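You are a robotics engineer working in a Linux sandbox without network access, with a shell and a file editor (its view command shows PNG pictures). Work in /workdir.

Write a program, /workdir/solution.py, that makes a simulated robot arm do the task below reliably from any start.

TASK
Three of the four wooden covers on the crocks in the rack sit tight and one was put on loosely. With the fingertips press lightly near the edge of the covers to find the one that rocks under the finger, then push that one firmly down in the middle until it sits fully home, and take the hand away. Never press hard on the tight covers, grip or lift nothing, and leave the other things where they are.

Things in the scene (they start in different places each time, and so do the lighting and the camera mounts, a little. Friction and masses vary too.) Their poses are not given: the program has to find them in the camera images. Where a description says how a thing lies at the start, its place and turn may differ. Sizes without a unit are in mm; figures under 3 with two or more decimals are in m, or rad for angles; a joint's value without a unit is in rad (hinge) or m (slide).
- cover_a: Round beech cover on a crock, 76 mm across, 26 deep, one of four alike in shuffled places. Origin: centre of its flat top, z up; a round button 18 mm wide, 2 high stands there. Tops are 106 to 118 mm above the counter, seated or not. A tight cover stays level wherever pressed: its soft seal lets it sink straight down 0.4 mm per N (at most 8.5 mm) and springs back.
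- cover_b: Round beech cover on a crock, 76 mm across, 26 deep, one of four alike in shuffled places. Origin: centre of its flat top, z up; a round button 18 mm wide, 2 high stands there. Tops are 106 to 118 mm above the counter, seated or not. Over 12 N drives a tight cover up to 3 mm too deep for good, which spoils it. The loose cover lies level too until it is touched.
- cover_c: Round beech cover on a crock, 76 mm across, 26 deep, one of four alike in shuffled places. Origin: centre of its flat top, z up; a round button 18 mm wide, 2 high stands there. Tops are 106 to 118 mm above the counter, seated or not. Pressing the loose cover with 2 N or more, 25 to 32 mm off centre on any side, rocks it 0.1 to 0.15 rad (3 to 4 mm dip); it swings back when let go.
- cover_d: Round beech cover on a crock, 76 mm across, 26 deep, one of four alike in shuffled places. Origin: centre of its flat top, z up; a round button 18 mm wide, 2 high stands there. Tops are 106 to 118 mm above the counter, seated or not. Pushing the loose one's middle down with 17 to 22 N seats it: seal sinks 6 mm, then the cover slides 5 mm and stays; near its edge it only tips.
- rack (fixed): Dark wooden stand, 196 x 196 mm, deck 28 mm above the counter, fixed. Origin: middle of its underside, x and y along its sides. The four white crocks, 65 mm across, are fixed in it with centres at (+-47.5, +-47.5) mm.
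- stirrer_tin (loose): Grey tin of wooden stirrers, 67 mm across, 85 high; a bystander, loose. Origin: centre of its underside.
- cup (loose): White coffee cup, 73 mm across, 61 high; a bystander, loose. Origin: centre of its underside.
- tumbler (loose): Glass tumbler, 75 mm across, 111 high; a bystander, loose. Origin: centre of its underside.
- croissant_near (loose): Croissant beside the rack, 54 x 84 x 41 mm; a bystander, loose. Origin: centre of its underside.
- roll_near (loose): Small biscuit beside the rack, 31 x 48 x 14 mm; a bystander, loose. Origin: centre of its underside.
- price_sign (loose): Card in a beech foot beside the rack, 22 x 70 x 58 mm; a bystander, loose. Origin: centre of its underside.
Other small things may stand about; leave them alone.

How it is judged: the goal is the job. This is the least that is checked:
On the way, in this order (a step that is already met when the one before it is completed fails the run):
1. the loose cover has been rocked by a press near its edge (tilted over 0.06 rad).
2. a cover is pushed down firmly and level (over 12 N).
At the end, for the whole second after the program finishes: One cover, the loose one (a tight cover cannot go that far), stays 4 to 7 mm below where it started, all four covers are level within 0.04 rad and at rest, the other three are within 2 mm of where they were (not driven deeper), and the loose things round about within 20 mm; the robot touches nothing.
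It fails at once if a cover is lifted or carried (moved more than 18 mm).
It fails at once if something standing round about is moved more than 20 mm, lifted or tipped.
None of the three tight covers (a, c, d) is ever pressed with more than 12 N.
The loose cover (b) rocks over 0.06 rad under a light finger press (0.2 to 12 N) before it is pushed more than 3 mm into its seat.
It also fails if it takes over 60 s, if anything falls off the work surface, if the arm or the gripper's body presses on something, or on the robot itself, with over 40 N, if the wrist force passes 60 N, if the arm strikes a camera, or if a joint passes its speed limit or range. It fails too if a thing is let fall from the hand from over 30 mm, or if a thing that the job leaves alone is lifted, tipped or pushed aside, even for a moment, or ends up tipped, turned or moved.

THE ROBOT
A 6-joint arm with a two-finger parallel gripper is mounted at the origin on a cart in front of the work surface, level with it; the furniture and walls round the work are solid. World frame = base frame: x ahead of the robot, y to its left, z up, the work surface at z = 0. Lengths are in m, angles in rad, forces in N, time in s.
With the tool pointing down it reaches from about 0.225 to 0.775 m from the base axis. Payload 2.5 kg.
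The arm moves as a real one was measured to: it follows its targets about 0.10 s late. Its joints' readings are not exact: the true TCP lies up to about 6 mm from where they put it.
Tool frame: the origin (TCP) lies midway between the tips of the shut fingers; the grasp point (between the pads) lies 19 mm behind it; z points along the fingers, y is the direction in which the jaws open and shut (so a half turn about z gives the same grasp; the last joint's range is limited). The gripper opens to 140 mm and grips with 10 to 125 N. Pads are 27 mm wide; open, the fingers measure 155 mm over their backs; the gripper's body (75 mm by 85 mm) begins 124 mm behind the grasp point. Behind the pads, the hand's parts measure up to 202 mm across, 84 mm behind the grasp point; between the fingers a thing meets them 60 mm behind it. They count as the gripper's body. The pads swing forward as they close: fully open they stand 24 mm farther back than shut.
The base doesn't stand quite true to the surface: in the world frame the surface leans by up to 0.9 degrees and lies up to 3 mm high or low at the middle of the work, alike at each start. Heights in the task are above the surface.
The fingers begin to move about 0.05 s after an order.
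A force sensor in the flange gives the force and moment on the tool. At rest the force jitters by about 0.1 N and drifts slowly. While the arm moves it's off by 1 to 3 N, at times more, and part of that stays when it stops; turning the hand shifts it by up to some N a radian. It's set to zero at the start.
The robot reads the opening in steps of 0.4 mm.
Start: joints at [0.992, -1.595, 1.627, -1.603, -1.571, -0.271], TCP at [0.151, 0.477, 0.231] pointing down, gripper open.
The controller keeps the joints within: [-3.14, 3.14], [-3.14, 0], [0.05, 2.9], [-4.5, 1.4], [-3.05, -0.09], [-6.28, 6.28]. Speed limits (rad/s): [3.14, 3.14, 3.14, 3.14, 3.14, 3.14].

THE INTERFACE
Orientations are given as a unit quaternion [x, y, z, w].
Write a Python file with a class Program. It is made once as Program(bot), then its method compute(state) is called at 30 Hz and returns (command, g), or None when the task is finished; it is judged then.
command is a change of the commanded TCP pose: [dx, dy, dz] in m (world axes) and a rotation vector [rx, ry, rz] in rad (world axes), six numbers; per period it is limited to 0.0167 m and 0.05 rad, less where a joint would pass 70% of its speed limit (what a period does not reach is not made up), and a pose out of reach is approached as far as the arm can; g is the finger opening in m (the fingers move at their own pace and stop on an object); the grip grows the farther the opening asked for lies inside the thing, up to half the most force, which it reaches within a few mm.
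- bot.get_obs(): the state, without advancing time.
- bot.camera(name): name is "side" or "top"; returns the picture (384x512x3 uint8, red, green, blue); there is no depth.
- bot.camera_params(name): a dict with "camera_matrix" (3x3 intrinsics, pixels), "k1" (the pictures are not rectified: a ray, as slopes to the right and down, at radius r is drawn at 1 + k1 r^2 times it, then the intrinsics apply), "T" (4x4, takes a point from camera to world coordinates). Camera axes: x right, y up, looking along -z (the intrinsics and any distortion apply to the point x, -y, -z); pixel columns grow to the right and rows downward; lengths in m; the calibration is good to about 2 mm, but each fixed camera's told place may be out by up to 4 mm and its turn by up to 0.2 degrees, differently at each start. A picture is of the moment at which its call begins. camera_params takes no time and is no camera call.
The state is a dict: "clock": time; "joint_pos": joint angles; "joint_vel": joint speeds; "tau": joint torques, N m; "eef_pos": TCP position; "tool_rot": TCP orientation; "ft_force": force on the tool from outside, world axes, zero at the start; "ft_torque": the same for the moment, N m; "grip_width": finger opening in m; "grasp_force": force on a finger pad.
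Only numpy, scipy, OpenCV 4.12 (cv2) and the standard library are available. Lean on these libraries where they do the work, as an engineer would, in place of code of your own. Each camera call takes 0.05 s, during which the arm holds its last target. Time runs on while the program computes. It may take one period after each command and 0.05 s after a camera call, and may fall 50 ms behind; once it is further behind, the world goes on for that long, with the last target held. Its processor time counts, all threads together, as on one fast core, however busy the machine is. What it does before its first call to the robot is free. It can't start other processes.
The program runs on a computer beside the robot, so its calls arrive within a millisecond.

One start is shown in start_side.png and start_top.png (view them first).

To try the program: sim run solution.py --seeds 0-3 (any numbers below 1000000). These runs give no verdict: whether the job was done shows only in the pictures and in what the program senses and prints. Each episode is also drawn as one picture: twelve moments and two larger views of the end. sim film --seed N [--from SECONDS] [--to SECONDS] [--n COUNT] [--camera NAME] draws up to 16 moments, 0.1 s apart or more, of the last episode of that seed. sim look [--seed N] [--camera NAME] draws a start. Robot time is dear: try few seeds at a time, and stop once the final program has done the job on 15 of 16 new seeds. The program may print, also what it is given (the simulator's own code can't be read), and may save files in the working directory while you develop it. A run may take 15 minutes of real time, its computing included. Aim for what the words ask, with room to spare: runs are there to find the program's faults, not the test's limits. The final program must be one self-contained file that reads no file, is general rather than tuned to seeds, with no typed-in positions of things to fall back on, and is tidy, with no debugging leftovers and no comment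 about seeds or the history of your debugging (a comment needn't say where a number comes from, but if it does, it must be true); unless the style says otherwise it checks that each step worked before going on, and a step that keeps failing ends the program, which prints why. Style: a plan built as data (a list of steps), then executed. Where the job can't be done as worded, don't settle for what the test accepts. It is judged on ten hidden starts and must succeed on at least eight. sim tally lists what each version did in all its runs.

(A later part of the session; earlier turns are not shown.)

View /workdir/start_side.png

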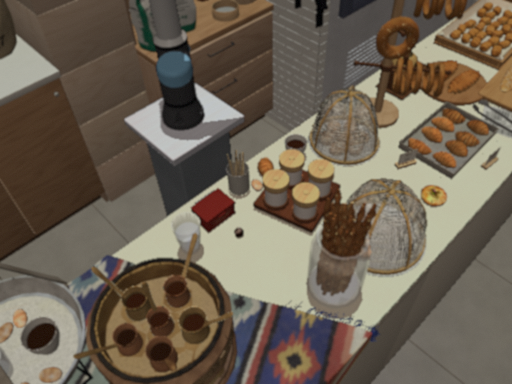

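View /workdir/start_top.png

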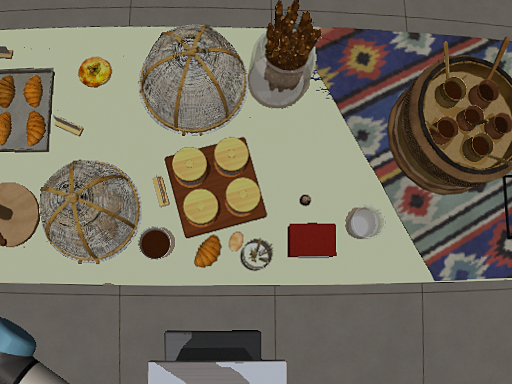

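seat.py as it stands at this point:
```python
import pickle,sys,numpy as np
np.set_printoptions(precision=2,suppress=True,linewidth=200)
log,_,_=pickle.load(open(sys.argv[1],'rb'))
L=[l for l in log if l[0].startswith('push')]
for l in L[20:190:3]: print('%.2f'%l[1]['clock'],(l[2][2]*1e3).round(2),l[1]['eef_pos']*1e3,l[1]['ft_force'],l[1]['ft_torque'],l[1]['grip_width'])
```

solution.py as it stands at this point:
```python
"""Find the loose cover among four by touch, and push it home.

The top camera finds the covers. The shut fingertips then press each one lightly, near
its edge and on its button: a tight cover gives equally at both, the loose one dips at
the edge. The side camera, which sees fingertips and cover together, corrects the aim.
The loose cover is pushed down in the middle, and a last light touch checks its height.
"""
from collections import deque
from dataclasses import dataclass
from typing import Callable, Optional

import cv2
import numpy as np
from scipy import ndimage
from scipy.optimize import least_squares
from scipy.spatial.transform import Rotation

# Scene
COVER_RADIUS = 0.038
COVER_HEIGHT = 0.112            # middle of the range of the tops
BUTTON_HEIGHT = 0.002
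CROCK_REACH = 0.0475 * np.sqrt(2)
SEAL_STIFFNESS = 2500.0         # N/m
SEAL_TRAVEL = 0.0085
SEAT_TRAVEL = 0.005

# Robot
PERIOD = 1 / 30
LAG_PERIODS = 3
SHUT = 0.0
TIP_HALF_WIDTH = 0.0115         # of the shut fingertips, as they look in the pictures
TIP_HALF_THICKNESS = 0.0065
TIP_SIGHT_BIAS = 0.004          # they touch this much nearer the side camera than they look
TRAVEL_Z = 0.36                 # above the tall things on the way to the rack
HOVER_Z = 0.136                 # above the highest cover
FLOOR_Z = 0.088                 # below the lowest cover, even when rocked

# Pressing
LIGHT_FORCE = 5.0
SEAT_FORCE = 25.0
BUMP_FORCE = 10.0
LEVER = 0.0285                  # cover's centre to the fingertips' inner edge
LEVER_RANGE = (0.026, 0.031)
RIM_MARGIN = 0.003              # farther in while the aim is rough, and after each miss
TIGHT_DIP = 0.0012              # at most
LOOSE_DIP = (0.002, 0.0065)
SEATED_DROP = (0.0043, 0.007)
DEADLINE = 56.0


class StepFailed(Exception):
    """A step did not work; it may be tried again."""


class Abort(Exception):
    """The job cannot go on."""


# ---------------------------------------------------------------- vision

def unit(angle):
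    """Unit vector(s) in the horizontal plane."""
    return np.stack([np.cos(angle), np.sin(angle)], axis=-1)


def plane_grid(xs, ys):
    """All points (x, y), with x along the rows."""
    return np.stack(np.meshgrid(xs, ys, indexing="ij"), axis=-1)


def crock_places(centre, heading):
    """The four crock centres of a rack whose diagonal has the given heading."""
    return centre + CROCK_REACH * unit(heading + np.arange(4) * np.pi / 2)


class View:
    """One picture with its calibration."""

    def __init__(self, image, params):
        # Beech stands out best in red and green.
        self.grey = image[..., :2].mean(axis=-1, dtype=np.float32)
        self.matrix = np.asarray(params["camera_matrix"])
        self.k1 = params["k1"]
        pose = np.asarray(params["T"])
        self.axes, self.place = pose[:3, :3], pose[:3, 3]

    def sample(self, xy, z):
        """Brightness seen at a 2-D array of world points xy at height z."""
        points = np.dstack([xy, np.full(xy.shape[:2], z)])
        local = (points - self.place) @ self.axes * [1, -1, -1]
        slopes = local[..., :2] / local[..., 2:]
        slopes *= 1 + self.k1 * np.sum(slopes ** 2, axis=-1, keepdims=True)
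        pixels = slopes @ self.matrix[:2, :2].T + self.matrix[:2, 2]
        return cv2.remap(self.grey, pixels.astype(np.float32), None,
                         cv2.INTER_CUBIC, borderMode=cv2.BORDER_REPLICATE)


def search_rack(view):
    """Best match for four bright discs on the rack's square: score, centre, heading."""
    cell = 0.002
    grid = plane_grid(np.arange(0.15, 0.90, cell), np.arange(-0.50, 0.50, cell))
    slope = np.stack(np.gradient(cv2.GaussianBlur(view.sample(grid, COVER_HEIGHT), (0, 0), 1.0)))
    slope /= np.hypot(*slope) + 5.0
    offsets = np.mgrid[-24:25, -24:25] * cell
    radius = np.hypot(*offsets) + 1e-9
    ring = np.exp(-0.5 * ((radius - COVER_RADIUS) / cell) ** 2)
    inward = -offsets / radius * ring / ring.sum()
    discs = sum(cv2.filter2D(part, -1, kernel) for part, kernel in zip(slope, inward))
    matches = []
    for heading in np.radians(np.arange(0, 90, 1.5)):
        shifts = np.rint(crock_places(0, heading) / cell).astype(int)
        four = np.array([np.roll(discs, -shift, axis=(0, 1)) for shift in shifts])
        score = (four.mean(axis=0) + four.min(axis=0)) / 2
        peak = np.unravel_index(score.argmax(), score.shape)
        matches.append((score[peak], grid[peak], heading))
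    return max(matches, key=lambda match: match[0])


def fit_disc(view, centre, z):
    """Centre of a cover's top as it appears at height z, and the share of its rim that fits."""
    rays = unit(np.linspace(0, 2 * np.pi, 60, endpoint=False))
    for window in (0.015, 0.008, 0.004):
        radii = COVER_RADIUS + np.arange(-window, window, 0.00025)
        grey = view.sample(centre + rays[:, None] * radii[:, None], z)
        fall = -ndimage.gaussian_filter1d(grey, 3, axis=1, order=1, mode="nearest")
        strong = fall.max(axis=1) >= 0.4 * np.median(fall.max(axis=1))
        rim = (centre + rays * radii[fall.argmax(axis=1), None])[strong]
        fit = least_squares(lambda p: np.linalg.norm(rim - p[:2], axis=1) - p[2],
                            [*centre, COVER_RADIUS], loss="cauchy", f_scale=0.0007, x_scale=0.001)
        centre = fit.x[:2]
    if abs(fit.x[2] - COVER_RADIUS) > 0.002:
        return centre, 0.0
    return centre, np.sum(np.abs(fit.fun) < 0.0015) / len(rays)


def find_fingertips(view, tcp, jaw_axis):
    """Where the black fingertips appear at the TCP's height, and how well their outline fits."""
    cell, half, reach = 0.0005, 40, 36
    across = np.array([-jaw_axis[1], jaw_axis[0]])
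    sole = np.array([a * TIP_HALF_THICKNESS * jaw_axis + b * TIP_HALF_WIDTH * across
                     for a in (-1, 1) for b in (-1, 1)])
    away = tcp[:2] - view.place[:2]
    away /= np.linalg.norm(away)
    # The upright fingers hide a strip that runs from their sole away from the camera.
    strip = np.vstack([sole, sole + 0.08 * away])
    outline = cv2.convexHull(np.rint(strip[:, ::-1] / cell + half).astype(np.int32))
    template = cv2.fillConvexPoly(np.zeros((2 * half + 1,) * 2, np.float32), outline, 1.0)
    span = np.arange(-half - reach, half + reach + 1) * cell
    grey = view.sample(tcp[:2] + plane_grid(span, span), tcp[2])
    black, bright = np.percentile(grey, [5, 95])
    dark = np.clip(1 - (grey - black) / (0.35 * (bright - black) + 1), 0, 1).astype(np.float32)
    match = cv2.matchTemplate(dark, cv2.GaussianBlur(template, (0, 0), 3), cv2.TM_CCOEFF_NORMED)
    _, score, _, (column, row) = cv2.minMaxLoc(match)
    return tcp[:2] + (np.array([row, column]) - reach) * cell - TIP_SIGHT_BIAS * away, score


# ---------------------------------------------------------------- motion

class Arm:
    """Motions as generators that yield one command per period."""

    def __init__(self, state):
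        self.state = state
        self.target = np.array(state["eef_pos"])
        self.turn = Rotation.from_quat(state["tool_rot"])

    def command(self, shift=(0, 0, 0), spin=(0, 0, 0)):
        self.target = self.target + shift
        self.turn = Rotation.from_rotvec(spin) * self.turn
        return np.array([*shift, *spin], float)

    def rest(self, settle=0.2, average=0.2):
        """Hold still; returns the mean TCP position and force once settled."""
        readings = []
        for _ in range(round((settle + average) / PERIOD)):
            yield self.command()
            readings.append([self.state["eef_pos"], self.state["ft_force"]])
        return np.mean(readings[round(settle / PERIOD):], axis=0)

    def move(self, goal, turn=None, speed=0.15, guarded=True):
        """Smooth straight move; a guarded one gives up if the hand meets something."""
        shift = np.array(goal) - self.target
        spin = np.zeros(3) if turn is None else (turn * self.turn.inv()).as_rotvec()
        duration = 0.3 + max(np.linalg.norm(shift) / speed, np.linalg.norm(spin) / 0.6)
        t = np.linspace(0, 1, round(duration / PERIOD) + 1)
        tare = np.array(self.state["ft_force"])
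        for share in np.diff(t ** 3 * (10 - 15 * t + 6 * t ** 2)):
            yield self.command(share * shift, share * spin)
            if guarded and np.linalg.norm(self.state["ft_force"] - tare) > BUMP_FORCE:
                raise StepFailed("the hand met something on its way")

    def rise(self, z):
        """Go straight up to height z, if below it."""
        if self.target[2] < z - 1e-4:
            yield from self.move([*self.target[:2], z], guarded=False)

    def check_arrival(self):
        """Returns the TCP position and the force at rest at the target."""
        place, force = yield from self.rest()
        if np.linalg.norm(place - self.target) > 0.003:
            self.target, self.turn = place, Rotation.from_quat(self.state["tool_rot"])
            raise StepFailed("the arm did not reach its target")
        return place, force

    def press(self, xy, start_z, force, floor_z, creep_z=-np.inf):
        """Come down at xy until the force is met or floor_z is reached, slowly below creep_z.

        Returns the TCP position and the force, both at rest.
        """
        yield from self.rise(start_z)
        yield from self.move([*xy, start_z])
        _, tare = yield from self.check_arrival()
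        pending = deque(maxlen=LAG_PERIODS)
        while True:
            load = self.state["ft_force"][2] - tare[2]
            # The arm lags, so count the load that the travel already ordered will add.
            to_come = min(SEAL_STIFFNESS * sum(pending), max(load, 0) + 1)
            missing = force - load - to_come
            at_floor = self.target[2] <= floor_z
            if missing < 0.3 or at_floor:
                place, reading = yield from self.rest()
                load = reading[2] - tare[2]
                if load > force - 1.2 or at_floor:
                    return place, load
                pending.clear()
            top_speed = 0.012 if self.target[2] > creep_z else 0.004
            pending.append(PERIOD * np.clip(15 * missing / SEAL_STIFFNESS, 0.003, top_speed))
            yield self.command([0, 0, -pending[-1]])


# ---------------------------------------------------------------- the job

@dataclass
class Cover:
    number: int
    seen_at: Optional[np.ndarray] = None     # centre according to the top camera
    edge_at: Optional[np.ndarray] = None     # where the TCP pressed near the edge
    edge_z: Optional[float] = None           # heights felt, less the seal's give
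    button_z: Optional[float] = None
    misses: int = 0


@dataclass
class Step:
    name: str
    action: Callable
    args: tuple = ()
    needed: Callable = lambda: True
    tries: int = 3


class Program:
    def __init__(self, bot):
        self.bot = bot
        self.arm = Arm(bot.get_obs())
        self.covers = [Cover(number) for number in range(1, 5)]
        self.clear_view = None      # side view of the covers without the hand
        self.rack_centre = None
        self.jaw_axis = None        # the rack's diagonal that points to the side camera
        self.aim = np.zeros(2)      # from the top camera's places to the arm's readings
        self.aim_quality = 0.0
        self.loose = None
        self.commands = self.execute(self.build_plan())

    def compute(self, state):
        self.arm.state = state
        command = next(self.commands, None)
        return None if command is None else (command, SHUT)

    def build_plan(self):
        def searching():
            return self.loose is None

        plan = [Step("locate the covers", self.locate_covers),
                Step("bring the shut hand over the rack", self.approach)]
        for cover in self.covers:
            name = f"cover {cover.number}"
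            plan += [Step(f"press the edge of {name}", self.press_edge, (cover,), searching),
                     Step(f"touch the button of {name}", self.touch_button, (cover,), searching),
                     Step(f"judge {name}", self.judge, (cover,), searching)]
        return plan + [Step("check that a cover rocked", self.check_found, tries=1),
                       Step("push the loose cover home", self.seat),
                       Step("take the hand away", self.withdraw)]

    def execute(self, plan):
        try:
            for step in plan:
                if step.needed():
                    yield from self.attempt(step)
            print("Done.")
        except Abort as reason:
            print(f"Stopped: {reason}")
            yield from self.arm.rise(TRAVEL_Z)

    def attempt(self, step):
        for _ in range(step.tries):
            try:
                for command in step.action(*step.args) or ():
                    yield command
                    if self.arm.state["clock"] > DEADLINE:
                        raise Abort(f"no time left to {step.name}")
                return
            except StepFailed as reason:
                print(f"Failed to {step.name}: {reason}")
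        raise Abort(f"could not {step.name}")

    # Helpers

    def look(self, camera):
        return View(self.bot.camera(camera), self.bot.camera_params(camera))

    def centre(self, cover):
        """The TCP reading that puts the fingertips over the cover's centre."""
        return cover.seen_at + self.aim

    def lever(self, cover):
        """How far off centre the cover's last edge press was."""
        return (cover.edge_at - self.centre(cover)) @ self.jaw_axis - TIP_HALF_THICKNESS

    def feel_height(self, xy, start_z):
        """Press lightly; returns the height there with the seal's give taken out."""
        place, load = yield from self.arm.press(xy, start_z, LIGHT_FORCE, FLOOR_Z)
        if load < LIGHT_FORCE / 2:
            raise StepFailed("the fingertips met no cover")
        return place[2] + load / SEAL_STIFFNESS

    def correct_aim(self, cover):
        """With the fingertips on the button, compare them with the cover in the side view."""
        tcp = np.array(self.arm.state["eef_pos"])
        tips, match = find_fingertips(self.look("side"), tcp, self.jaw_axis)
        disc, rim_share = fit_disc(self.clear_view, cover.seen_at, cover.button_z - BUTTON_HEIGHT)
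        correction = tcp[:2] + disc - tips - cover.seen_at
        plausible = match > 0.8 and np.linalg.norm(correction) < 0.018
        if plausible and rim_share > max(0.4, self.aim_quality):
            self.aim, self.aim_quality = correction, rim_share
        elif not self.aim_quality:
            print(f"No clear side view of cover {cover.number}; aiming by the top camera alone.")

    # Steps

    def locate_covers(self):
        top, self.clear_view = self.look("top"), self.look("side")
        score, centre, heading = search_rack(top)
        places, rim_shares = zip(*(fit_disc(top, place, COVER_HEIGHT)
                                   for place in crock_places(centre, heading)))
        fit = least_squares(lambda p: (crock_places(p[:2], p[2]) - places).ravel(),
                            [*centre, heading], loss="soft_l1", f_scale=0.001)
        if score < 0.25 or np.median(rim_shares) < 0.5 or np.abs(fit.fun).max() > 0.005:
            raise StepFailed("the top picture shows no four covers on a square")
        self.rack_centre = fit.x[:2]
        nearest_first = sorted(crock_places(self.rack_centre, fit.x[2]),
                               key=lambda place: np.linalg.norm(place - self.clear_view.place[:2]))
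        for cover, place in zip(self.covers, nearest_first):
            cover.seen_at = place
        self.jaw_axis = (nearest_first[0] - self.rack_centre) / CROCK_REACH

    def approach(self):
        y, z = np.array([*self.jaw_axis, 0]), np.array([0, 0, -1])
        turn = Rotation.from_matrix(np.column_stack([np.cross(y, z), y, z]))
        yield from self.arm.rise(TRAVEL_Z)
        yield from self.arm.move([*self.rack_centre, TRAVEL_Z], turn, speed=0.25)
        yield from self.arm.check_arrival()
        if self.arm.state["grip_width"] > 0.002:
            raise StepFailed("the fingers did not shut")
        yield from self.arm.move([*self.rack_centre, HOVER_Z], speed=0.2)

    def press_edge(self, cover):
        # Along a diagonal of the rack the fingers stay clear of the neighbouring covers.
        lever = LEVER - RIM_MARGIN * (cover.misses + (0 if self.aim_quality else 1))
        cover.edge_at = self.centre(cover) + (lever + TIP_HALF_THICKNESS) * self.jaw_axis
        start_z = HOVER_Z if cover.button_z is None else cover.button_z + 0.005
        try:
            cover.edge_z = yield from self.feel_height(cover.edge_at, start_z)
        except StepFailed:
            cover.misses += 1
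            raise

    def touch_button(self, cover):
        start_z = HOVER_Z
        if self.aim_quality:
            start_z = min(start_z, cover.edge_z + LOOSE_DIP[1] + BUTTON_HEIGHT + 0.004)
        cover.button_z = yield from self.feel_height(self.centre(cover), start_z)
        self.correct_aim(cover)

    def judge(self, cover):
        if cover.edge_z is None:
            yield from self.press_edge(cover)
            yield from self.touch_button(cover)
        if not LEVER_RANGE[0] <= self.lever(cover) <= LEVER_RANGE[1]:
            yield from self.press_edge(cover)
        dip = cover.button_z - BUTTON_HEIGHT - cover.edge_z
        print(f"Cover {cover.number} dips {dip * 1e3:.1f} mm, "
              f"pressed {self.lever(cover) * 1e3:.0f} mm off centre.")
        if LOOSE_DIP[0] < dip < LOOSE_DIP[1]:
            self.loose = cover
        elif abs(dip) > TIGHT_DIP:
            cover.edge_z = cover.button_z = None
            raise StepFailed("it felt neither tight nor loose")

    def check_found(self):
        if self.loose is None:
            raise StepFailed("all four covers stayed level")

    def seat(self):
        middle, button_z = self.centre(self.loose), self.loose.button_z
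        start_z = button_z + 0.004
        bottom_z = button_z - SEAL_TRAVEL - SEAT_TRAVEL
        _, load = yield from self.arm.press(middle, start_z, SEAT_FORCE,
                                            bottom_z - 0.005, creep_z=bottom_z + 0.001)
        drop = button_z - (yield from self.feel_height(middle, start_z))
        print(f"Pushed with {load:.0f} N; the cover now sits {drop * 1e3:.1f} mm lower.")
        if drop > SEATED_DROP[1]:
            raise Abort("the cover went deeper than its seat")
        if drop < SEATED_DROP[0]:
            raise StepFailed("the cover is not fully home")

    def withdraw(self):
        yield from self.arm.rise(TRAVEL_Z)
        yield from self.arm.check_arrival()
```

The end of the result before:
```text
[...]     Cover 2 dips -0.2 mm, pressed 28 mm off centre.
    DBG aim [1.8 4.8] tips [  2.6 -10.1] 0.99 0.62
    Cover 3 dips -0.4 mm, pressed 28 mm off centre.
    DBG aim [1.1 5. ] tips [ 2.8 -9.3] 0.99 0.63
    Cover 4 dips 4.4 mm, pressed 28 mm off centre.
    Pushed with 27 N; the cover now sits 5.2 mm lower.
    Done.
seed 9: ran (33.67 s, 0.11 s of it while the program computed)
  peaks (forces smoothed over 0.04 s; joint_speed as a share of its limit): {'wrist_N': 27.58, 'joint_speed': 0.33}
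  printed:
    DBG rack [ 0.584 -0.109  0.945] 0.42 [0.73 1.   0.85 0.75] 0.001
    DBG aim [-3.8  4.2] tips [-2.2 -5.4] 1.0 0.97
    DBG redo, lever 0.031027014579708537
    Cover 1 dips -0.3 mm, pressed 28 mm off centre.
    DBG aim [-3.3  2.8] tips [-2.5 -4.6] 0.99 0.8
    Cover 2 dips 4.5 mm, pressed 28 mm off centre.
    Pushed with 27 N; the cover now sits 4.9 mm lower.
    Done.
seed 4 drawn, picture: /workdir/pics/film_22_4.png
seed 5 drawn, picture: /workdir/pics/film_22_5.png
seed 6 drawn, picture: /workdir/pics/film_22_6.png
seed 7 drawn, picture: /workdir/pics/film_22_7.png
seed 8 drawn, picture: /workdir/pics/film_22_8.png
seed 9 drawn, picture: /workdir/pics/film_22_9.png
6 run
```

```bash
cd /workdir; sed -i 's/L\[20:190:3\]/L[28:150:3]/' seat.py; python3 seat.py ex/r0.27778.pkl; python3 - <<'E'
import pickle,glob,numpy as np,itertools
for f in glob.glob('ex/r*.pkl'):
    log=pickle.load(open(f,'rb'))[0]
    print([(k[:7],round(float(max(np.linalg.norm(l[1]['ft_force']) for l in g)),1)) for k,g in itertools.groupby(log,lambda l:l[0])])
E
```

View /workdir/pics/film_22_5.png

```text
32.71 117.74 [523.76 -58.95 117.72] [ 1.83 -0.77 -0.12] [-0.03 -0.11  0.01] 0.0
32.81 117.34 [523.77 -58.97 117.73] [ 1.89 -0.5   0.1 ] [-0.04 -0.11 -0.  ] 0.0
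32.91 116.14 [523.8  -58.95 117.17] [ 2.35 -0.62 -0.31] [-0.05 -0.13 -0.01] 0.0
33.01 114.94 [523.78 -58.97 116.05] [ 2.01 -0.07  0.15] [-0.01 -0.1  -0.02] 0.0
33.11 113.74 [523.76 -58.95 114.83] [ 2.   -0.44 -0.01] [-0.01 -0.14 -0.01] 0.0
33.21 112.54 [523.76 -58.95 113.63] [ 2.49 -0.7   0.31] [-0.02 -0.15 -0.02] 0.0
33.31 111.34 [523.85 -59.03 112.6 ] [ 1.77 -0.32  3.83] [-0.04  0.17 -0.02] 0.0
33.41 110.14 [523.9  -59.08 111.56] [ 0.12 -0.33  6.51] [ 0.04  0.44 -0.01] 0.0
33.51 108.94 [523.97 -59.1  110.52] [-0.39 -0.32  8.35] [ 0.06  0.65 -0.01] 0.0
33.61 107.74 [524.06 -59.13 109.48] [-0.78  0.08 10.93] [ 0.14  0.93 -0.03] 0.0
33.71 106.54 [524.11 -59.16 108.45] [-1.45 -0.19 13.2 ] [ 0.17  1.15 -0.01] 0.0
33.81 105.34 [524.17 -59.19 107.4 ] [-2.29 -0.35 15.79] [ 0.23  1.36 -0.01] 0.0
33.91 104.14 [524.19 -59.21 106.25] [-2.14  0.08 16.  ] [ 0.26  1.4  -0.03] 0.0
34.01 102.94 [524.2  -59.21 105.09] [-2.31  0.51 16.6 ] [ 0.26  1.43 -0.04] 0.0
34.11 101.74 [524.19 -59.2  103.88] [-2.13  0.72 16.16] [ 0.27  1.43 -0.03] 0.0
34.21 100.8 [524.18 -59.19 102.69] [-2.84  1.01 16.71] [ 0.37  1.61 -0.01] 0.0
34.31 100.4 [524.14 -59.16 101.89] [-3.29  1.53 17.87] [ 0.45  1.78 -0.03] 0.0
34.41 100.0 [524.15 -59.18 101.5 ] [-3.73  1.24 18.5 ] [ 0.47  1.9  -0.02] 0.0
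34.51 99.6 [524.18 -59.18 101.15] [-4.01  1.62 19.6 ] [ 0.5   2.   -0.02] 0.0
34.61 99.2 [524.2  -59.2  100.81] [-4.35  1.46 20.13] [ 0.53  2.11 -0.01] 0.0
34.71 98.8 [524.22 -59.2  100.44] [-4.87  1.82 20.88] [ 0.58  2.2  -0.02] 0.0
34.81 98.4 [524.24 -59.21 100.11] [-4.88  1.56 21.51] [ 0.6   2.32 -0.03] 0.0
34.91 98.0 [524.25 -59.21  99.75] [-5.37  1.68 22.87] [ 0.63  2.41 -0.03] 0.0
35.01 97.74 [524.3  -59.22  99.47] [-6.29  2.04 25.58] [ 0.74  2.75 -0.02] 0.0
35.11 97.74 [524.34 -59.23  99.41] [-7.04  2.49 27.17] [ 0.79  2.98 -0.03] 0.0
35.21 97.74 [524.34 -59.24  99.41] [-6.97  2.05 27.15] [ 0.79  2.97 -0.02] 0.0
35.31 97.74 [524.34 -59.22  99.42] [-6.95  2.39 27.03] [ 0.8   2.98 -0.01] 0.0
35.41 97.82 [524.32 -59.23  99.41] [-6.82  2.94 27.25] [ 0.79  2.96 -0.03] 0.0
35.51 101.21 [524.2  -59.19  99.76] [-4.81  1.87 21.41] [ 0.61  2.31 -0.03] 0.0
35.61 109.17 [524.   -59.1  103.38] [-2.37  0.49 11.43] [ 0.29  1.24 -0.02] 0.0
35.71 116.05 [523.81 -58.98 110.02] [ 1.05 -0.26  0.3 ] [-0.01 -0.07 -0.01] 0.0
35.81 117.74 [523.93 -59.   115.77] [ 1.97 -0.45  0.4 ] [-0.02 -0.11 -0.  ] 0.0
35.91 117.74 [523.88 -58.99 117.55] [ 1.75 -0.22 -0.59] [-0.01 -0.12 -0.01] 0.0
36.01 117.74 [523.82 -58.97 117.73] [ 1.91 -0.37 -0.66] [-0.   -0.13 -0.02] 0.0
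36.11 117.74 [523.77 -58.96 117.74] [ 2.01 -0.17 -0.69] [ 0.01 -0.13 -0.02] 0.0
36.21 117.74 [523.77 -58.95 117.72] [ 1.75  0.06 -0.6 ] [ 0.01 -0.14 -0.01] 0.0
36.31 117.74 [523.77 -58.96 117.72] [ 2.4   0.04 -0.5 ] [-0.   -0.14 -0.03] 0.0
36.41 117.74 [523.75 -58.94 117.72] [ 1.95 -0.11 -0.52] [-0.   -0.14 -0.02] 0.0
36.51 117.74 [523.76 -58.94 117.74] [ 1.9   0.   -0.49] [-0.   -0.14 -0.02] 0.0
36.61 116.54 [523.79 -58.95 117.46] [ 1.92 -0.29 -0.15] [ 0.01 -0.12 -0.02] 0.0
36.71 115.34 [523.78 -58.96 116.44] [ 1.71 -0.43 -0.36] [-0.01 -0.13 -0.02] 0.0
[('', 0.0), ('bring t', 3.5), ('press t', 5.5), ('touch t', 5.2), ('x', 5.7)]
[('', 0.0), ('bring t', 4.4), ('press t', 5.0), ('touch t', 4.7), ('press t', 5.6), ('touch t', 5.3), ('push th', 27.6), ('take th', 4.1)]
[('', 0.0), ('bring t', 4.6), ('press t', 4.7), ('touch t', 4.9), ('press t', 5.1), ('touch t', 5.1), ('press t', 5.3), ('touch t', 5.2), ('push th', 28.3), ('take th', 4.5)]
[('', 0.0), ('bring t', 3.3), ('press t', 5.3), ('touch t', 5.3), ('judge c', 5.9), ('press t', 5.5), ('touch t', 5.1), ('push th', 27.9), ('take th', 4.5)]
[('', 0.0), ('bring t', 6.3), ('press t', 5.4), ('touch t', 5.7), ('press t', 5.3), ('touch t', 5.6), ('press t', 5.9), ('touch t', 6.1), ('press t', 5.7), ('touch t', 5.4), ('push th', 29.1), ('take th', 5.3)]
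[('', 0.0), ('bring t', 4.3), ('press t', 4.2), ('touch t', 4.6), ('judge c', 4.5), ('press t', 5.4), ('touch t', 4.9), ('push th', 28.6), ('take th', 4.6)]
[('', 0.0), ('bring t', 5.2), ('press t', 5.2), ('touch t', 5.3), ('press t', 5.0), ('touch t', 5.8), ('press t', 5.4), ('touch t', 5.6), ('press t', 5.4), ('touch t', 4.6), ('push th', 28.9), ('take th', 5.5)]
[('', 0.0), ('bring t', 4.1), ('press t', 4.9), ('touch t', 4.8), ('x', 5.4)]
[('', 0.0), ('bring t', 4.3), ('press t', 3.8), ('touch t', 3.9), ('x', 4.6)]
```

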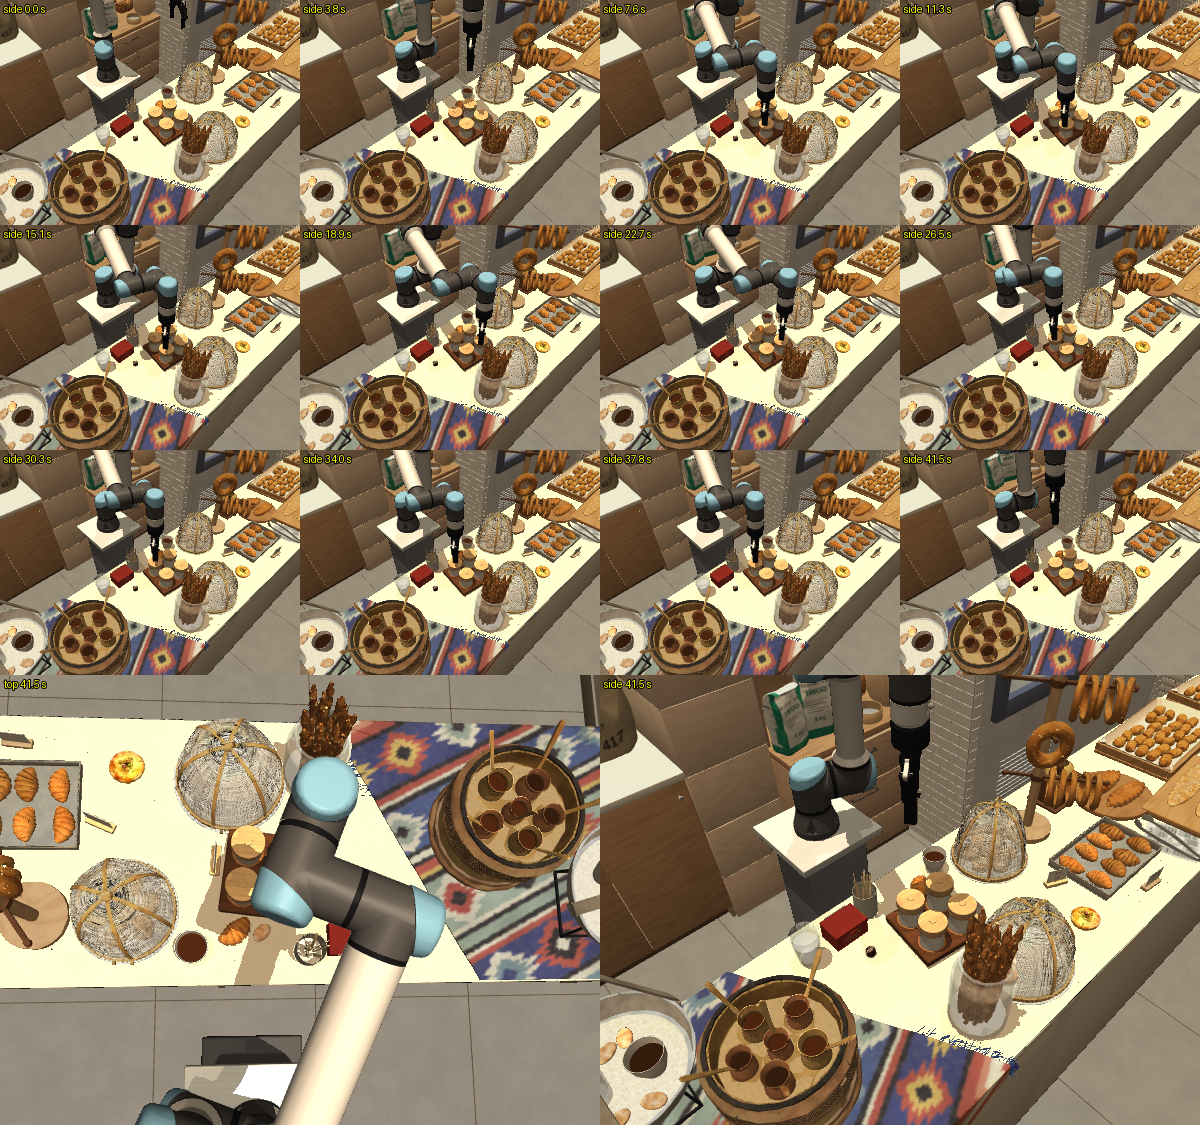

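```bash
cd /workdir; python3 - <<'E'
s=open('solution.py').read()
def rep(a,b):
    global s
    assert s.count(a)==1,a
    s=s.replace(a,b)
rep("SEAT_FORCE = 25.0\n","SEAT_FORCE = 21.0\nSEAT_FORCE_STEP = 3.0           # added after a push that fell short\n")
rep("        self.loose = None\n","        self.loose = None\n        self.seat_force = SEAT_FORCE\n")
rep("start_z, SEAT_FORCE,","start_z, self.seat_force,")
rep('''            raise StepFailed("the cover is not fully home")''','''            self.seat_force += SEAT_FORCE_STEP
            raise StepFailed("the cover is not fully home")''')
rep("FLOOR_Z = 0.088 ","FLOOR_Z = 0.086 ")
open('solution.py','w').write(s)
E
grep -c DBG solution.py; sim run solution.py --seeds 100-107
```

```text
0
seed 100: ran (27.24 s, 0.12 s of it while the program computed)
  peaks (forces smoothed over 0.04 s; joint_speed as a share of its limit): {'wrist_N': 21.16, 'joint_speed': 0.32}
  printed:
    Cover 1 dips 3.9 mm, pressed 28 mm off centre.
    Pushed with 20 N; the cover now sits 4.6 mm lower.
    Done.
seed 101: ran (32.09 s, 0.12 s of it while the program computed)
  peaks (forces smoothed over 0.04 s; joint_speed as a share of its limit): {'wrist_N': 20.88, 'joint_speed': 0.32}
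  printed:
    Cover 1 dips -0.3 mm, pressed 27 mm off centre.
    Cover 2 dips 4.8 mm, pressed 28 mm off centre.
    Pushed with 20 N; the cover now sits 4.9 mm lower.
    Done.
seed 102: ran (39.05 s, 0.13 s of it while the program computed)
  peaks (forces smoothed over 0.04 s; joint_speed as a share of its limit): {'wrist_N': 21.1, 'joint_speed': 0.3}
  printed:
    Cover 1 dips -0.1 mm, pressed 30 mm off centre.
    Cover 2 dips -0.3 mm, pressed 29 mm off centre.
    Cover 3 dips 4.8 mm, pressed 29 mm off centre.
    Pushed with 20 N; the cover now sits 5.3 mm lower.
    Done.
seed 103: ran (49.19 s, 0.12 s of it while the program computed)
  peaks (forces smoothed over 0.04 s; joint_speed as a share of its limit): {'wrist_N': 20.74, 'joint_speed': 0.32}
  printed:
    Cover 1 dips -0.5 mm, pressed 29 mm off centre.
    Cover 2 dips 0.0 mm, pressed 29 mm off centre.
    Cover 3 dips -0.2 mm, pressed 29 mm off centre.
    Cover 4 dips 4.0 mm, pressed 29 mm off centre.
    Pushed with 21 N; the cover now sits 4.4 mm lower.
    Done.
seed 104: ran (25.76 s, 0.14 s of it while the program computed)
  peaks (forces smoothed over 0.04 s; joint_speed as a share of its limit): {'wrist_N': 21.34, 'joint_speed': 0.31}
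  printed:
    Cover 1 dips 4.1 mm, pressed 26 mm off centre.
    Pushed with 20 N; the cover now sits 5.0 mm lower.
    Done.
seed 105: ran (27.79 s, 0.14 s of it while the program computed)
  peaks (forces smoothed over 0.04 s; joint_speed as a share of its limit): {'wrist_N': 22.15, 'joint_speed': 0.32}
  printed:
    Cover 1 dips 4.8 mm, pressed 28 mm off centre.
    Pushed with 21 N; the cover now sits 5.3 mm lower.
    Done.
seed 106: ran (23.96 s, 0.11 s of it while the program computed)
  peaks (forces smoothed over 0.04 s; joint_speed as a share of its limit): {'wrist_N': 20.98, 'joint_speed': 0.31}
  printed:
    Cover 1 dips 4.3 mm, pressed 27 mm off centre.
    Pushed with 21 N; the cover now sits 4.7 mm lower.
    Done.
seed 107: ran (24.44 s, 0.12 s of it while the program computed)
  peaks (forces smoothed over 0.04 s; joint_speed as a share of its limit): {'wrist_N': 20.79, 'joint_speed': 0.3}
  printed:
    Cover 1 dips 4.3 mm, pressed 28 mm off centre.
    Pushed with 20 N; the cover now sits 4.4 mm lower.
    Done.
seed 100 drawn, picture: /workdir/pics/film_30_100.png
seed 101 drawn, picture: /workdir/pics/film_30_101.png
seed 102 drawn, picture: /workdir/pics/film_30_102.png
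seed 103 drawn, picture: /workdir/pics/film_30_103.png
seed 104 drawn, picture: /workdir/pics/film_30_104.png
seed 105 drawn, picture: /workdir/pics/film_30_105.png
seed 106 drawn, picture: /workdir/pics/film_30_106.png
seed 107 drawn, picture: /workdir/pics/film_30_107.png
8 run
```

```bash
cd /workdir; sim run solution.py --seeds 108-115; sim tally; python3 - <<'E'
import cv2,glob,numpy as np
T=[]
for s in range(100,116):
    im=cv2.imread(glob.glob(f'pics/film_*_{s}.png')[0])
    a=im[55:175,90:250];b=im[505:625,990:1150]
    T.append(cv2.resize(np.hstack([a,b]),None,fx=1.55,fy=1.55,interpolation=cv2.INTER_CUBIC))
cv2.imwrite('ends.png',np.vstack([np.hstack(T[i:i+4]) for i in range(0,16,4)]))
E
```

View /workdir/ends.png

```bash
cd /workdir; sed -n '15,52p;215,420p' solution.py
```

```text
seed 108: ran (27.57 s, 0.12 s of it while the program computed)
  peaks (forces smoothed over 0.04 s; joint_speed as a share of its limit): {'wrist_N': 21.04, 'joint_speed': 0.31}
  printed:
    Cover 1 dips 4.5 mm, pressed 28 mm off centre.
    Pushed with 21 N; the cover now sits 4.6 mm lower.
    Done.
seed 109: ran (27.2 s, 0.12 s of it while the program computed)
  peaks (forces smoothed over 0.04 s; joint_speed as a share of its limit): {'wrist_N': 20.77, 'joint_speed': 0.33}
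  printed:
    Cover 1 dips 4.3 mm, pressed 28 mm off centre.
    Pushed with 20 N; the cover now sits 4.5 mm lower.
    Done.
seed 110: ran (28.51 s, 0.12 s of it while the program computed)
  peaks (forces smoothed over 0.04 s; joint_speed as a share of its limit): {'wrist_N': 20.6, 'joint_speed': 0.32}
  printed:
    Cover 1 dips 4.5 mm, pressed 28 mm off centre.
    Pushed with 21 N; the cover now sits 5.0 mm lower.
    Done.
seed 111: ran (47.27 s, 0.1 s of it while the program computed)
  peaks (forces smoothed over 0.04 s; joint_speed as a share of its limit): {'wrist_N': 21.28, 'joint_speed': 0.34}
  printed:
    Cover 1 dips -0.3 mm, pressed 30 mm off centre.
    Cover 2 dips -0.4 mm, pressed 28 mm off centre.
    Cover 3 dips 0.1 mm, pressed 28 mm off centre.
    Cover 4 dips 4.5 mm, pressed 28 mm off centre.
    Pushed with 21 N; the cover now sits 4.7 mm lower.
    Done.
seed 112: ran (28.68 s, 0.1 s of it while the program computed)
  peaks (forces smoothed over 0.04 s; joint_speed as a share of its limit): {'wrist_N': 21.37, 'joint_speed': 0.31}
  printed:
    Cover 1 dips 4.9 mm, pressed 28 mm off centre.
    Pushed with 21 N; the cover now sits 5.2 mm lower.
    Done.
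seed 113: ran (32.28 s, 0.12 s of it while the program computed)
  peaks (forces smoothed over 0.04 s; joint_speed as a share of its limit): {'wrist_N': 20.01, 'joint_speed': 0.31}
  printed:
    Cover 1 dips -0.0 mm, pressed 29 mm off centre.
    Cover 2 dips 4.6 mm, pressed 28 mm off centre.
    Pushed with 20 N; the cover now sits 5.1 mm lower.
    Done.
seed 114: ran (49.52 s, 0.12 s of it while the program computed)
  peaks (forces smoothed over 0.04 s; joint_speed as a share of its limit): {'wrist_N': 20.99, 'joint_speed': 0.31}
  printed:
    Cover 1 dips -0.2 mm, pressed 29 mm off centre.
    Cover 2 dips -0.3 mm, pressed 29 mm off centre.
    Cover 3 dips -0.5 mm, pressed 29 mm off centre.
    Cover 4 dips 4.7 mm, pressed 29 mm off centre.
    Pushed with 21 N; the cover now sits 4.9 mm lower.
    Done.
seed 115: ran (45.79 s, 0.12 s of it while the program computed)
  peaks (forces smoothed over 0.04 s; joint_speed as a share of its limit): {'wrist_N': 20.32, 'joint_speed': 0.31}
  printed:
    Cover 1 dips -0.1 mm, pressed 28 mm off centre.
    Cover 2 dips -0.0 mm, pressed 28 mm off centre.
    Cover 3 dips -0.3 mm, pressed 28 mm off centre.
    Cover 4 dips 4.3 mm, pressed 28 mm off centre.
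    Pushed with 20 N; the cover now sits 4.9 mm lower.
    Done.
seed 108 drawn, picture: /workdir/pics/film_38_108.png
seed 109 drawn, picture: /workdir/pics/film_38_109.png
seed 110 drawn, picture: /workdir/pics/film_38_110.png
seed 111 drawn, picture: /workdir/pics/film_38_111.png
seed 112 drawn, picture: /workdir/pics/film_38_112.png
seed 113 drawn, picture: /workdir/pics/film_38_113.png
seed 114 drawn, picture: /workdir/pics/film_38_114.png
seed 115 drawn, picture: /workdir/pics/film_38_115.png
8 run
version 1, grab.py: 8 runs, on seeds 0-7; peak wrist force 0 N, highest fall 0 mm, largest shift of a thing to be left alone 0 mm
version 2, exp1.py: 2 runs, on seeds 1-2; peak wrist force 7 N, highest fall 0 mm, largest shift of a thing to be left alone 0 mm
version 3, exp2.py: 2 runs, on seeds 1-2; peak wrist force 24 N, highest fall 0 mm, largest shift of a thing to be left alone 0 mm
version 4, exp3.py: 4 runs, on seeds 1-4; peak wrist force 5 N, highest fall 0 mm, largest shift of a thing to be left alone 0 mm
version 5, dbg.py: 6 runs, on seeds 4-9; peak wrist force 28 N, highest fall 0 mm, largest shift of a thing to be left alone 0 mm
version 6, solution.py as it stands: 16 runs, on seeds 100-115; peak wrist force 22 N, highest fall 0 mm, largest shift of a thing to be left alone 0 mm
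```

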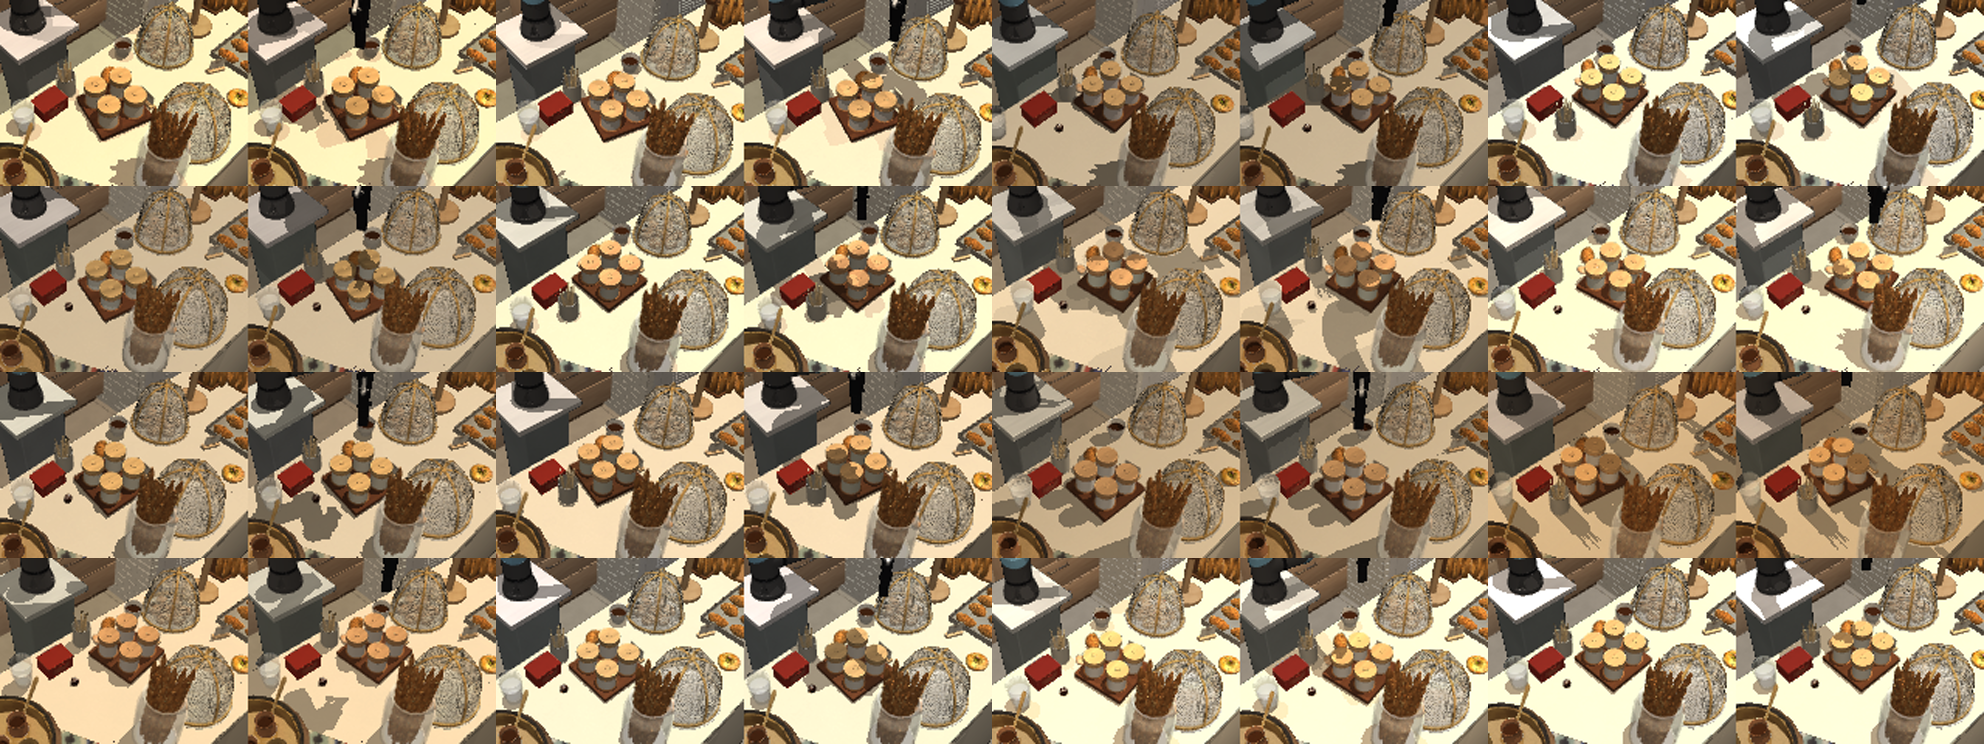

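```text
from scipy.optimize import least_squares
from scipy.spatial.transform import Rotation

# Scene
COVER_RADIUS = 0.038
COVER_HEIGHT = 0.112            # middle of the range of the tops
BUTTON_HEIGHT = 0.002
CROCK_REACH = 0.0475 * np.sqrt(2)
SEAL_STIFFNESS = 2500.0         # N/m
SEAL_TRAVEL = 0.0085
SEAT_TRAVEL = 0.005

# Robot
PERIOD = 1 / 30
LAG_PERIODS = 3
SHUT = 0.0
TIP_HALF_WIDTH = 0.0115         # of the shut fingertips, as they look in the pictures
TIP_HALF_THICKNESS = 0.0065
TIP_SIGHT_BIAS = 0.004          # they touch this much nearer the side camera than they look
TRAVEL_Z = 0.36                 # above the tall things on the way to the rack
HOVER_Z = 0.136                 # above the highest cover
FLOOR_Z = 0.086                 # below the lowest cover, even when rocked

# Pressing
LIGHT_FORCE = 5.0
SEAT_FORCE = 21.0
SEAT_FORCE_STEP = 3.0           # added after a push that fell short
BUMP_FORCE = 10.0
LEVER = 0.0285                  # cover's centre to the fingertips' inner edge
LEVER_RANGE = (0.026, 0.031)
RIM_MARGIN = 0.003              # farther in while the aim is rough, and after each miss
TIGHT_DIP = 0.0012              # at most
LOOSE_DIP = (0.002, 0.0065)
SEATED_DROP = (0.0043, 0.007)
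DEADLINE = 56.0


class StepFailed(Exception):
        while True:
            load = self.state["ft_force"][2] - tare[2]
            # The arm lags, so count the load that the travel already ordered will add.
            to_come = min(SEAL_STIFFNESS * sum(pending), max(load, 0) + 1)
            missing = force - load - to_come
            at_floor = self.target[2] <= floor_z
            if missing < 0.3 or at_floor:
                place, reading = yield from self.rest()
                load = reading[2] - tare[2]
                if load > force - 1.2 or at_floor:
                    return place, load
                pending.clear()
            top_speed = 0.012 if self.target[2] > creep_z else 0.004
            pending.append(PERIOD * np.clip(15 * missing / SEAL_STIFFNESS, 0.003, top_speed))
            yield self.command([0, 0, -pending[-1]])


# ---------------------------------------------------------------- the job

@dataclass
class Cover:
    number: int
    seen_at: Optional[np.ndarray] = None     # centre according to the top camera
    edge_at: Optional[np.ndarray] = None     # where the TCP pressed near the edge
    edge_z: Optional[float] = None           # heights felt, less the seal's give
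    button_z: Optional[float] = None
    misses: int = 0


@dataclass
class Step:
    name: str
    action: Callable
    args: tuple = ()
    needed: Callable = lambda: True
    tries: int = 3


class Program:
    def __init__(self, bot):
        self.bot = bot
        self.arm = Arm(bot.get_obs())
        self.covers = [Cover(number) for number in range(1, 5)]
        self.clear_view = None      # side view of the covers without the hand
        self.rack_centre = None
        self.jaw_axis = None        # the rack's diagonal that points to the side camera
        self.aim = np.zeros(2)      # from the top camera's places to the arm's readings
        self.aim_quality = 0.0
        self.loose = None
        self.seat_force = SEAT_FORCE
        self.commands = self.execute(self.build_plan())

    def compute(self, state):
        self.arm.state = state
        command = next(self.commands, None)
        return None if command is None else (command, SHUT)

    def build_plan(self):
        def searching():
            return self.loose is None

        plan = [Step("locate the covers", self.locate_covers),
                Step("bring the shut hand over the rack", self.approach)]
        for cover in self.covers:
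            name = f"cover {cover.number}"
            plan += [Step(f"press the edge of {name}", self.press_edge, (cover,), searching),
                     Step(f"touch the button of {name}", self.touch_button, (cover,), searching),
                     Step(f"judge {name}", self.judge, (cover,), searching)]
        return plan + [Step("check that a cover rocked", self.check_found, tries=1),
                       Step("push the loose cover home", self.seat),
                       Step("take the hand away", self.withdraw)]

    def execute(self, plan):
        try:
            for step in plan:
                if step.needed():
                    yield from self.attempt(step)
            print("Done.")
        except Abort as reason:
            print(f"Stopped: {reason}")
            yield from self.arm.rise(TRAVEL_Z)

    def attempt(self, step):
        for _ in range(step.tries):
            try:
                for command in step.action(*step.args) or ():
                    yield command
                    if self.arm.state["clock"] > DEADLINE:
                        raise Abort(f"no time left to {step.name}")
                return
            except StepFailed as reason:
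                print(f"Failed to {step.name}: {reason}")
        raise Abort(f"could not {step.name}")

    # Helpers

    def look(self, camera):
        return View(self.bot.camera(camera), self.bot.camera_params(camera))

    def centre(self, cover):
        """The TCP reading that puts the fingertips over the cover's centre."""
        return cover.seen_at + self.aim

    def lever(self, cover):
        """How far off centre the cover's last edge press was."""
        return (cover.edge_at - self.centre(cover)) @ self.jaw_axis - TIP_HALF_THICKNESS

    def feel_height(self, xy, start_z):
        """Press lightly; returns the height there with the seal's give taken out."""
        place, load = yield from self.arm.press(xy, start_z, LIGHT_FORCE, FLOOR_Z)
        if load < LIGHT_FORCE / 2:
            raise StepFailed("the fingertips met no cover")
        return place[2] + load / SEAL_STIFFNESS

    def correct_aim(self, cover):
        """With the fingertips on the button, compare them with the cover in the side view."""
        tcp = np.array(self.arm.state["eef_pos"])
        tips, match = find_fingertips(self.look("side"), tcp, self.jaw_axis)
        disc, rim_share = fit_disc(self.clear_view, cover.seen_at, cover.button_z - BUTTON_HEIGHT)
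        correction = tcp[:2] + disc - tips - cover.seen_at
        plausible = match > 0.8 and np.linalg.norm(correction) < 0.018
        if plausible and rim_share > max(0.4, self.aim_quality):
            self.aim, self.aim_quality = correction, rim_share
        elif not self.aim_quality:
            print(f"No clear side view of cover {cover.number}; aiming by the top camera alone.")

    # Steps

    def locate_covers(self):
        top, self.clear_view = self.look("top"), self.look("side")
        score, centre, heading = search_rack(top)
        places, rim_shares = zip(*(fit_disc(top, place, COVER_HEIGHT)
                                   for place in crock_places(centre, heading)))
        fit = least_squares(lambda p: (crock_places(p[:2], p[2]) - places).ravel(),
                            [*centre, heading], loss="soft_l1", f_scale=0.001)
        if score < 0.25 or np.median(rim_shares) < 0.5 or np.abs(fit.fun).max() > 0.005:
            raise StepFailed("the top picture shows no four covers on a square")
        self.rack_centre = fit.x[:2]
        nearest_first = sorted(crock_places(self.rack_centre, fit.x[2]),
                               key=lambda place: np.linalg.norm(place - self.clear_view.place[:2]))
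        for cover, place in zip(self.covers, nearest_first):
            cover.seen_at = place
        self.jaw_axis = (nearest_first[0] - self.rack_centre) / CROCK_REACH

    def approach(self):
        y, z = np.array([*self.jaw_axis, 0]), np.array([0, 0, -1])
        turn = Rotation.from_matrix(np.column_stack([np.cross(y, z), y, z]))
        yield from self.arm.rise(TRAVEL_Z)
        yield from self.arm.move([*self.rack_centre, TRAVEL_Z], turn, speed=0.25)
        yield from self.arm.check_arrival()
        if self.arm.state["grip_width"] > 0.002:
            raise StepFailed("the fingers did not shut")
        yield from self.arm.move([*self.rack_centre, HOVER_Z], speed=0.2)

    def press_edge(self, cover):
        # Along a diagonal of the rack the fingers stay clear of the neighbouring covers.
        lever = LEVER - RIM_MARGIN * (cover.misses + (0 if self.aim_quality else 1))
        cover.edge_at = self.centre(cover) + (lever + TIP_HALF_THICKNESS) * self.jaw_axis
        start_z = HOVER_Z if cover.button_z is None else cover.button_z + 0.005
        try:
            cover.edge_z = yield from self.feel_height(cover.edge_at, start_z)
        except StepFailed:
            cover.misses += 1
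            raise

    def touch_button(self, cover):
        start_z = HOVER_Z
        if self.aim_quality:
            start_z = min(start_z, cover.edge_z + LOOSE_DIP[1] + BUTTON_HEIGHT + 0.004)
        cover.button_z = yield from self.feel_height(self.centre(cover), start_z)
        self.correct_aim(cover)

    def judge(self, cover):
        if cover.edge_z is None:
            yield from self.press_edge(cover)
            yield from self.touch_button(cover)
        if not LEVER_RANGE[0] <= self.lever(cover) <= LEVER_RANGE[1]:
            yield from self.press_edge(cover)
        dip = cover.button_z - BUTTON_HEIGHT - cover.edge_z
        print(f"Cover {cover.number} dips {dip * 1e3:.1f} mm, "
              f"pressed {self.lever(cover) * 1e3:.0f} mm off centre.")
        if LOOSE_DIP[0] < dip < LOOSE_DIP[1]:
            self.loose = cover
        elif abs(dip) > TIGHT_DIP:
            cover.edge_z = cover.button_z = None
            raise StepFailed("it felt neither tight nor loose")

    def check_found(self):
        if self.loose is None:
            raise StepFailed("all four covers stayed level")

    def seat(self):
        middle, button_z = self.centre(self.loose), self.loose.button_z
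        start_z = button_z + 0.004
        bottom_z = button_z - SEAL_TRAVEL - SEAT_TRAVEL
        _, load = yield from self.arm.press(middle, start_z, self.seat_force,
                                            bottom_z - 0.005, creep_z=bottom_z + 0.001)
        drop = button_z - (yield from self.feel_height(middle, start_z))
        print(f"Pushed with {load:.0f} N; the cover now sits {drop * 1e3:.1f} mm lower.")
        if drop > SEATED_DROP[1]:
            raise Abort("the cover went deeper than its seat")
        if drop < SEATED_DROP[0]:
            self.seat_force += SEAT_FORCE_STEP
            raise StepFailed("the cover is not fully home")

    def withdraw(self):
```

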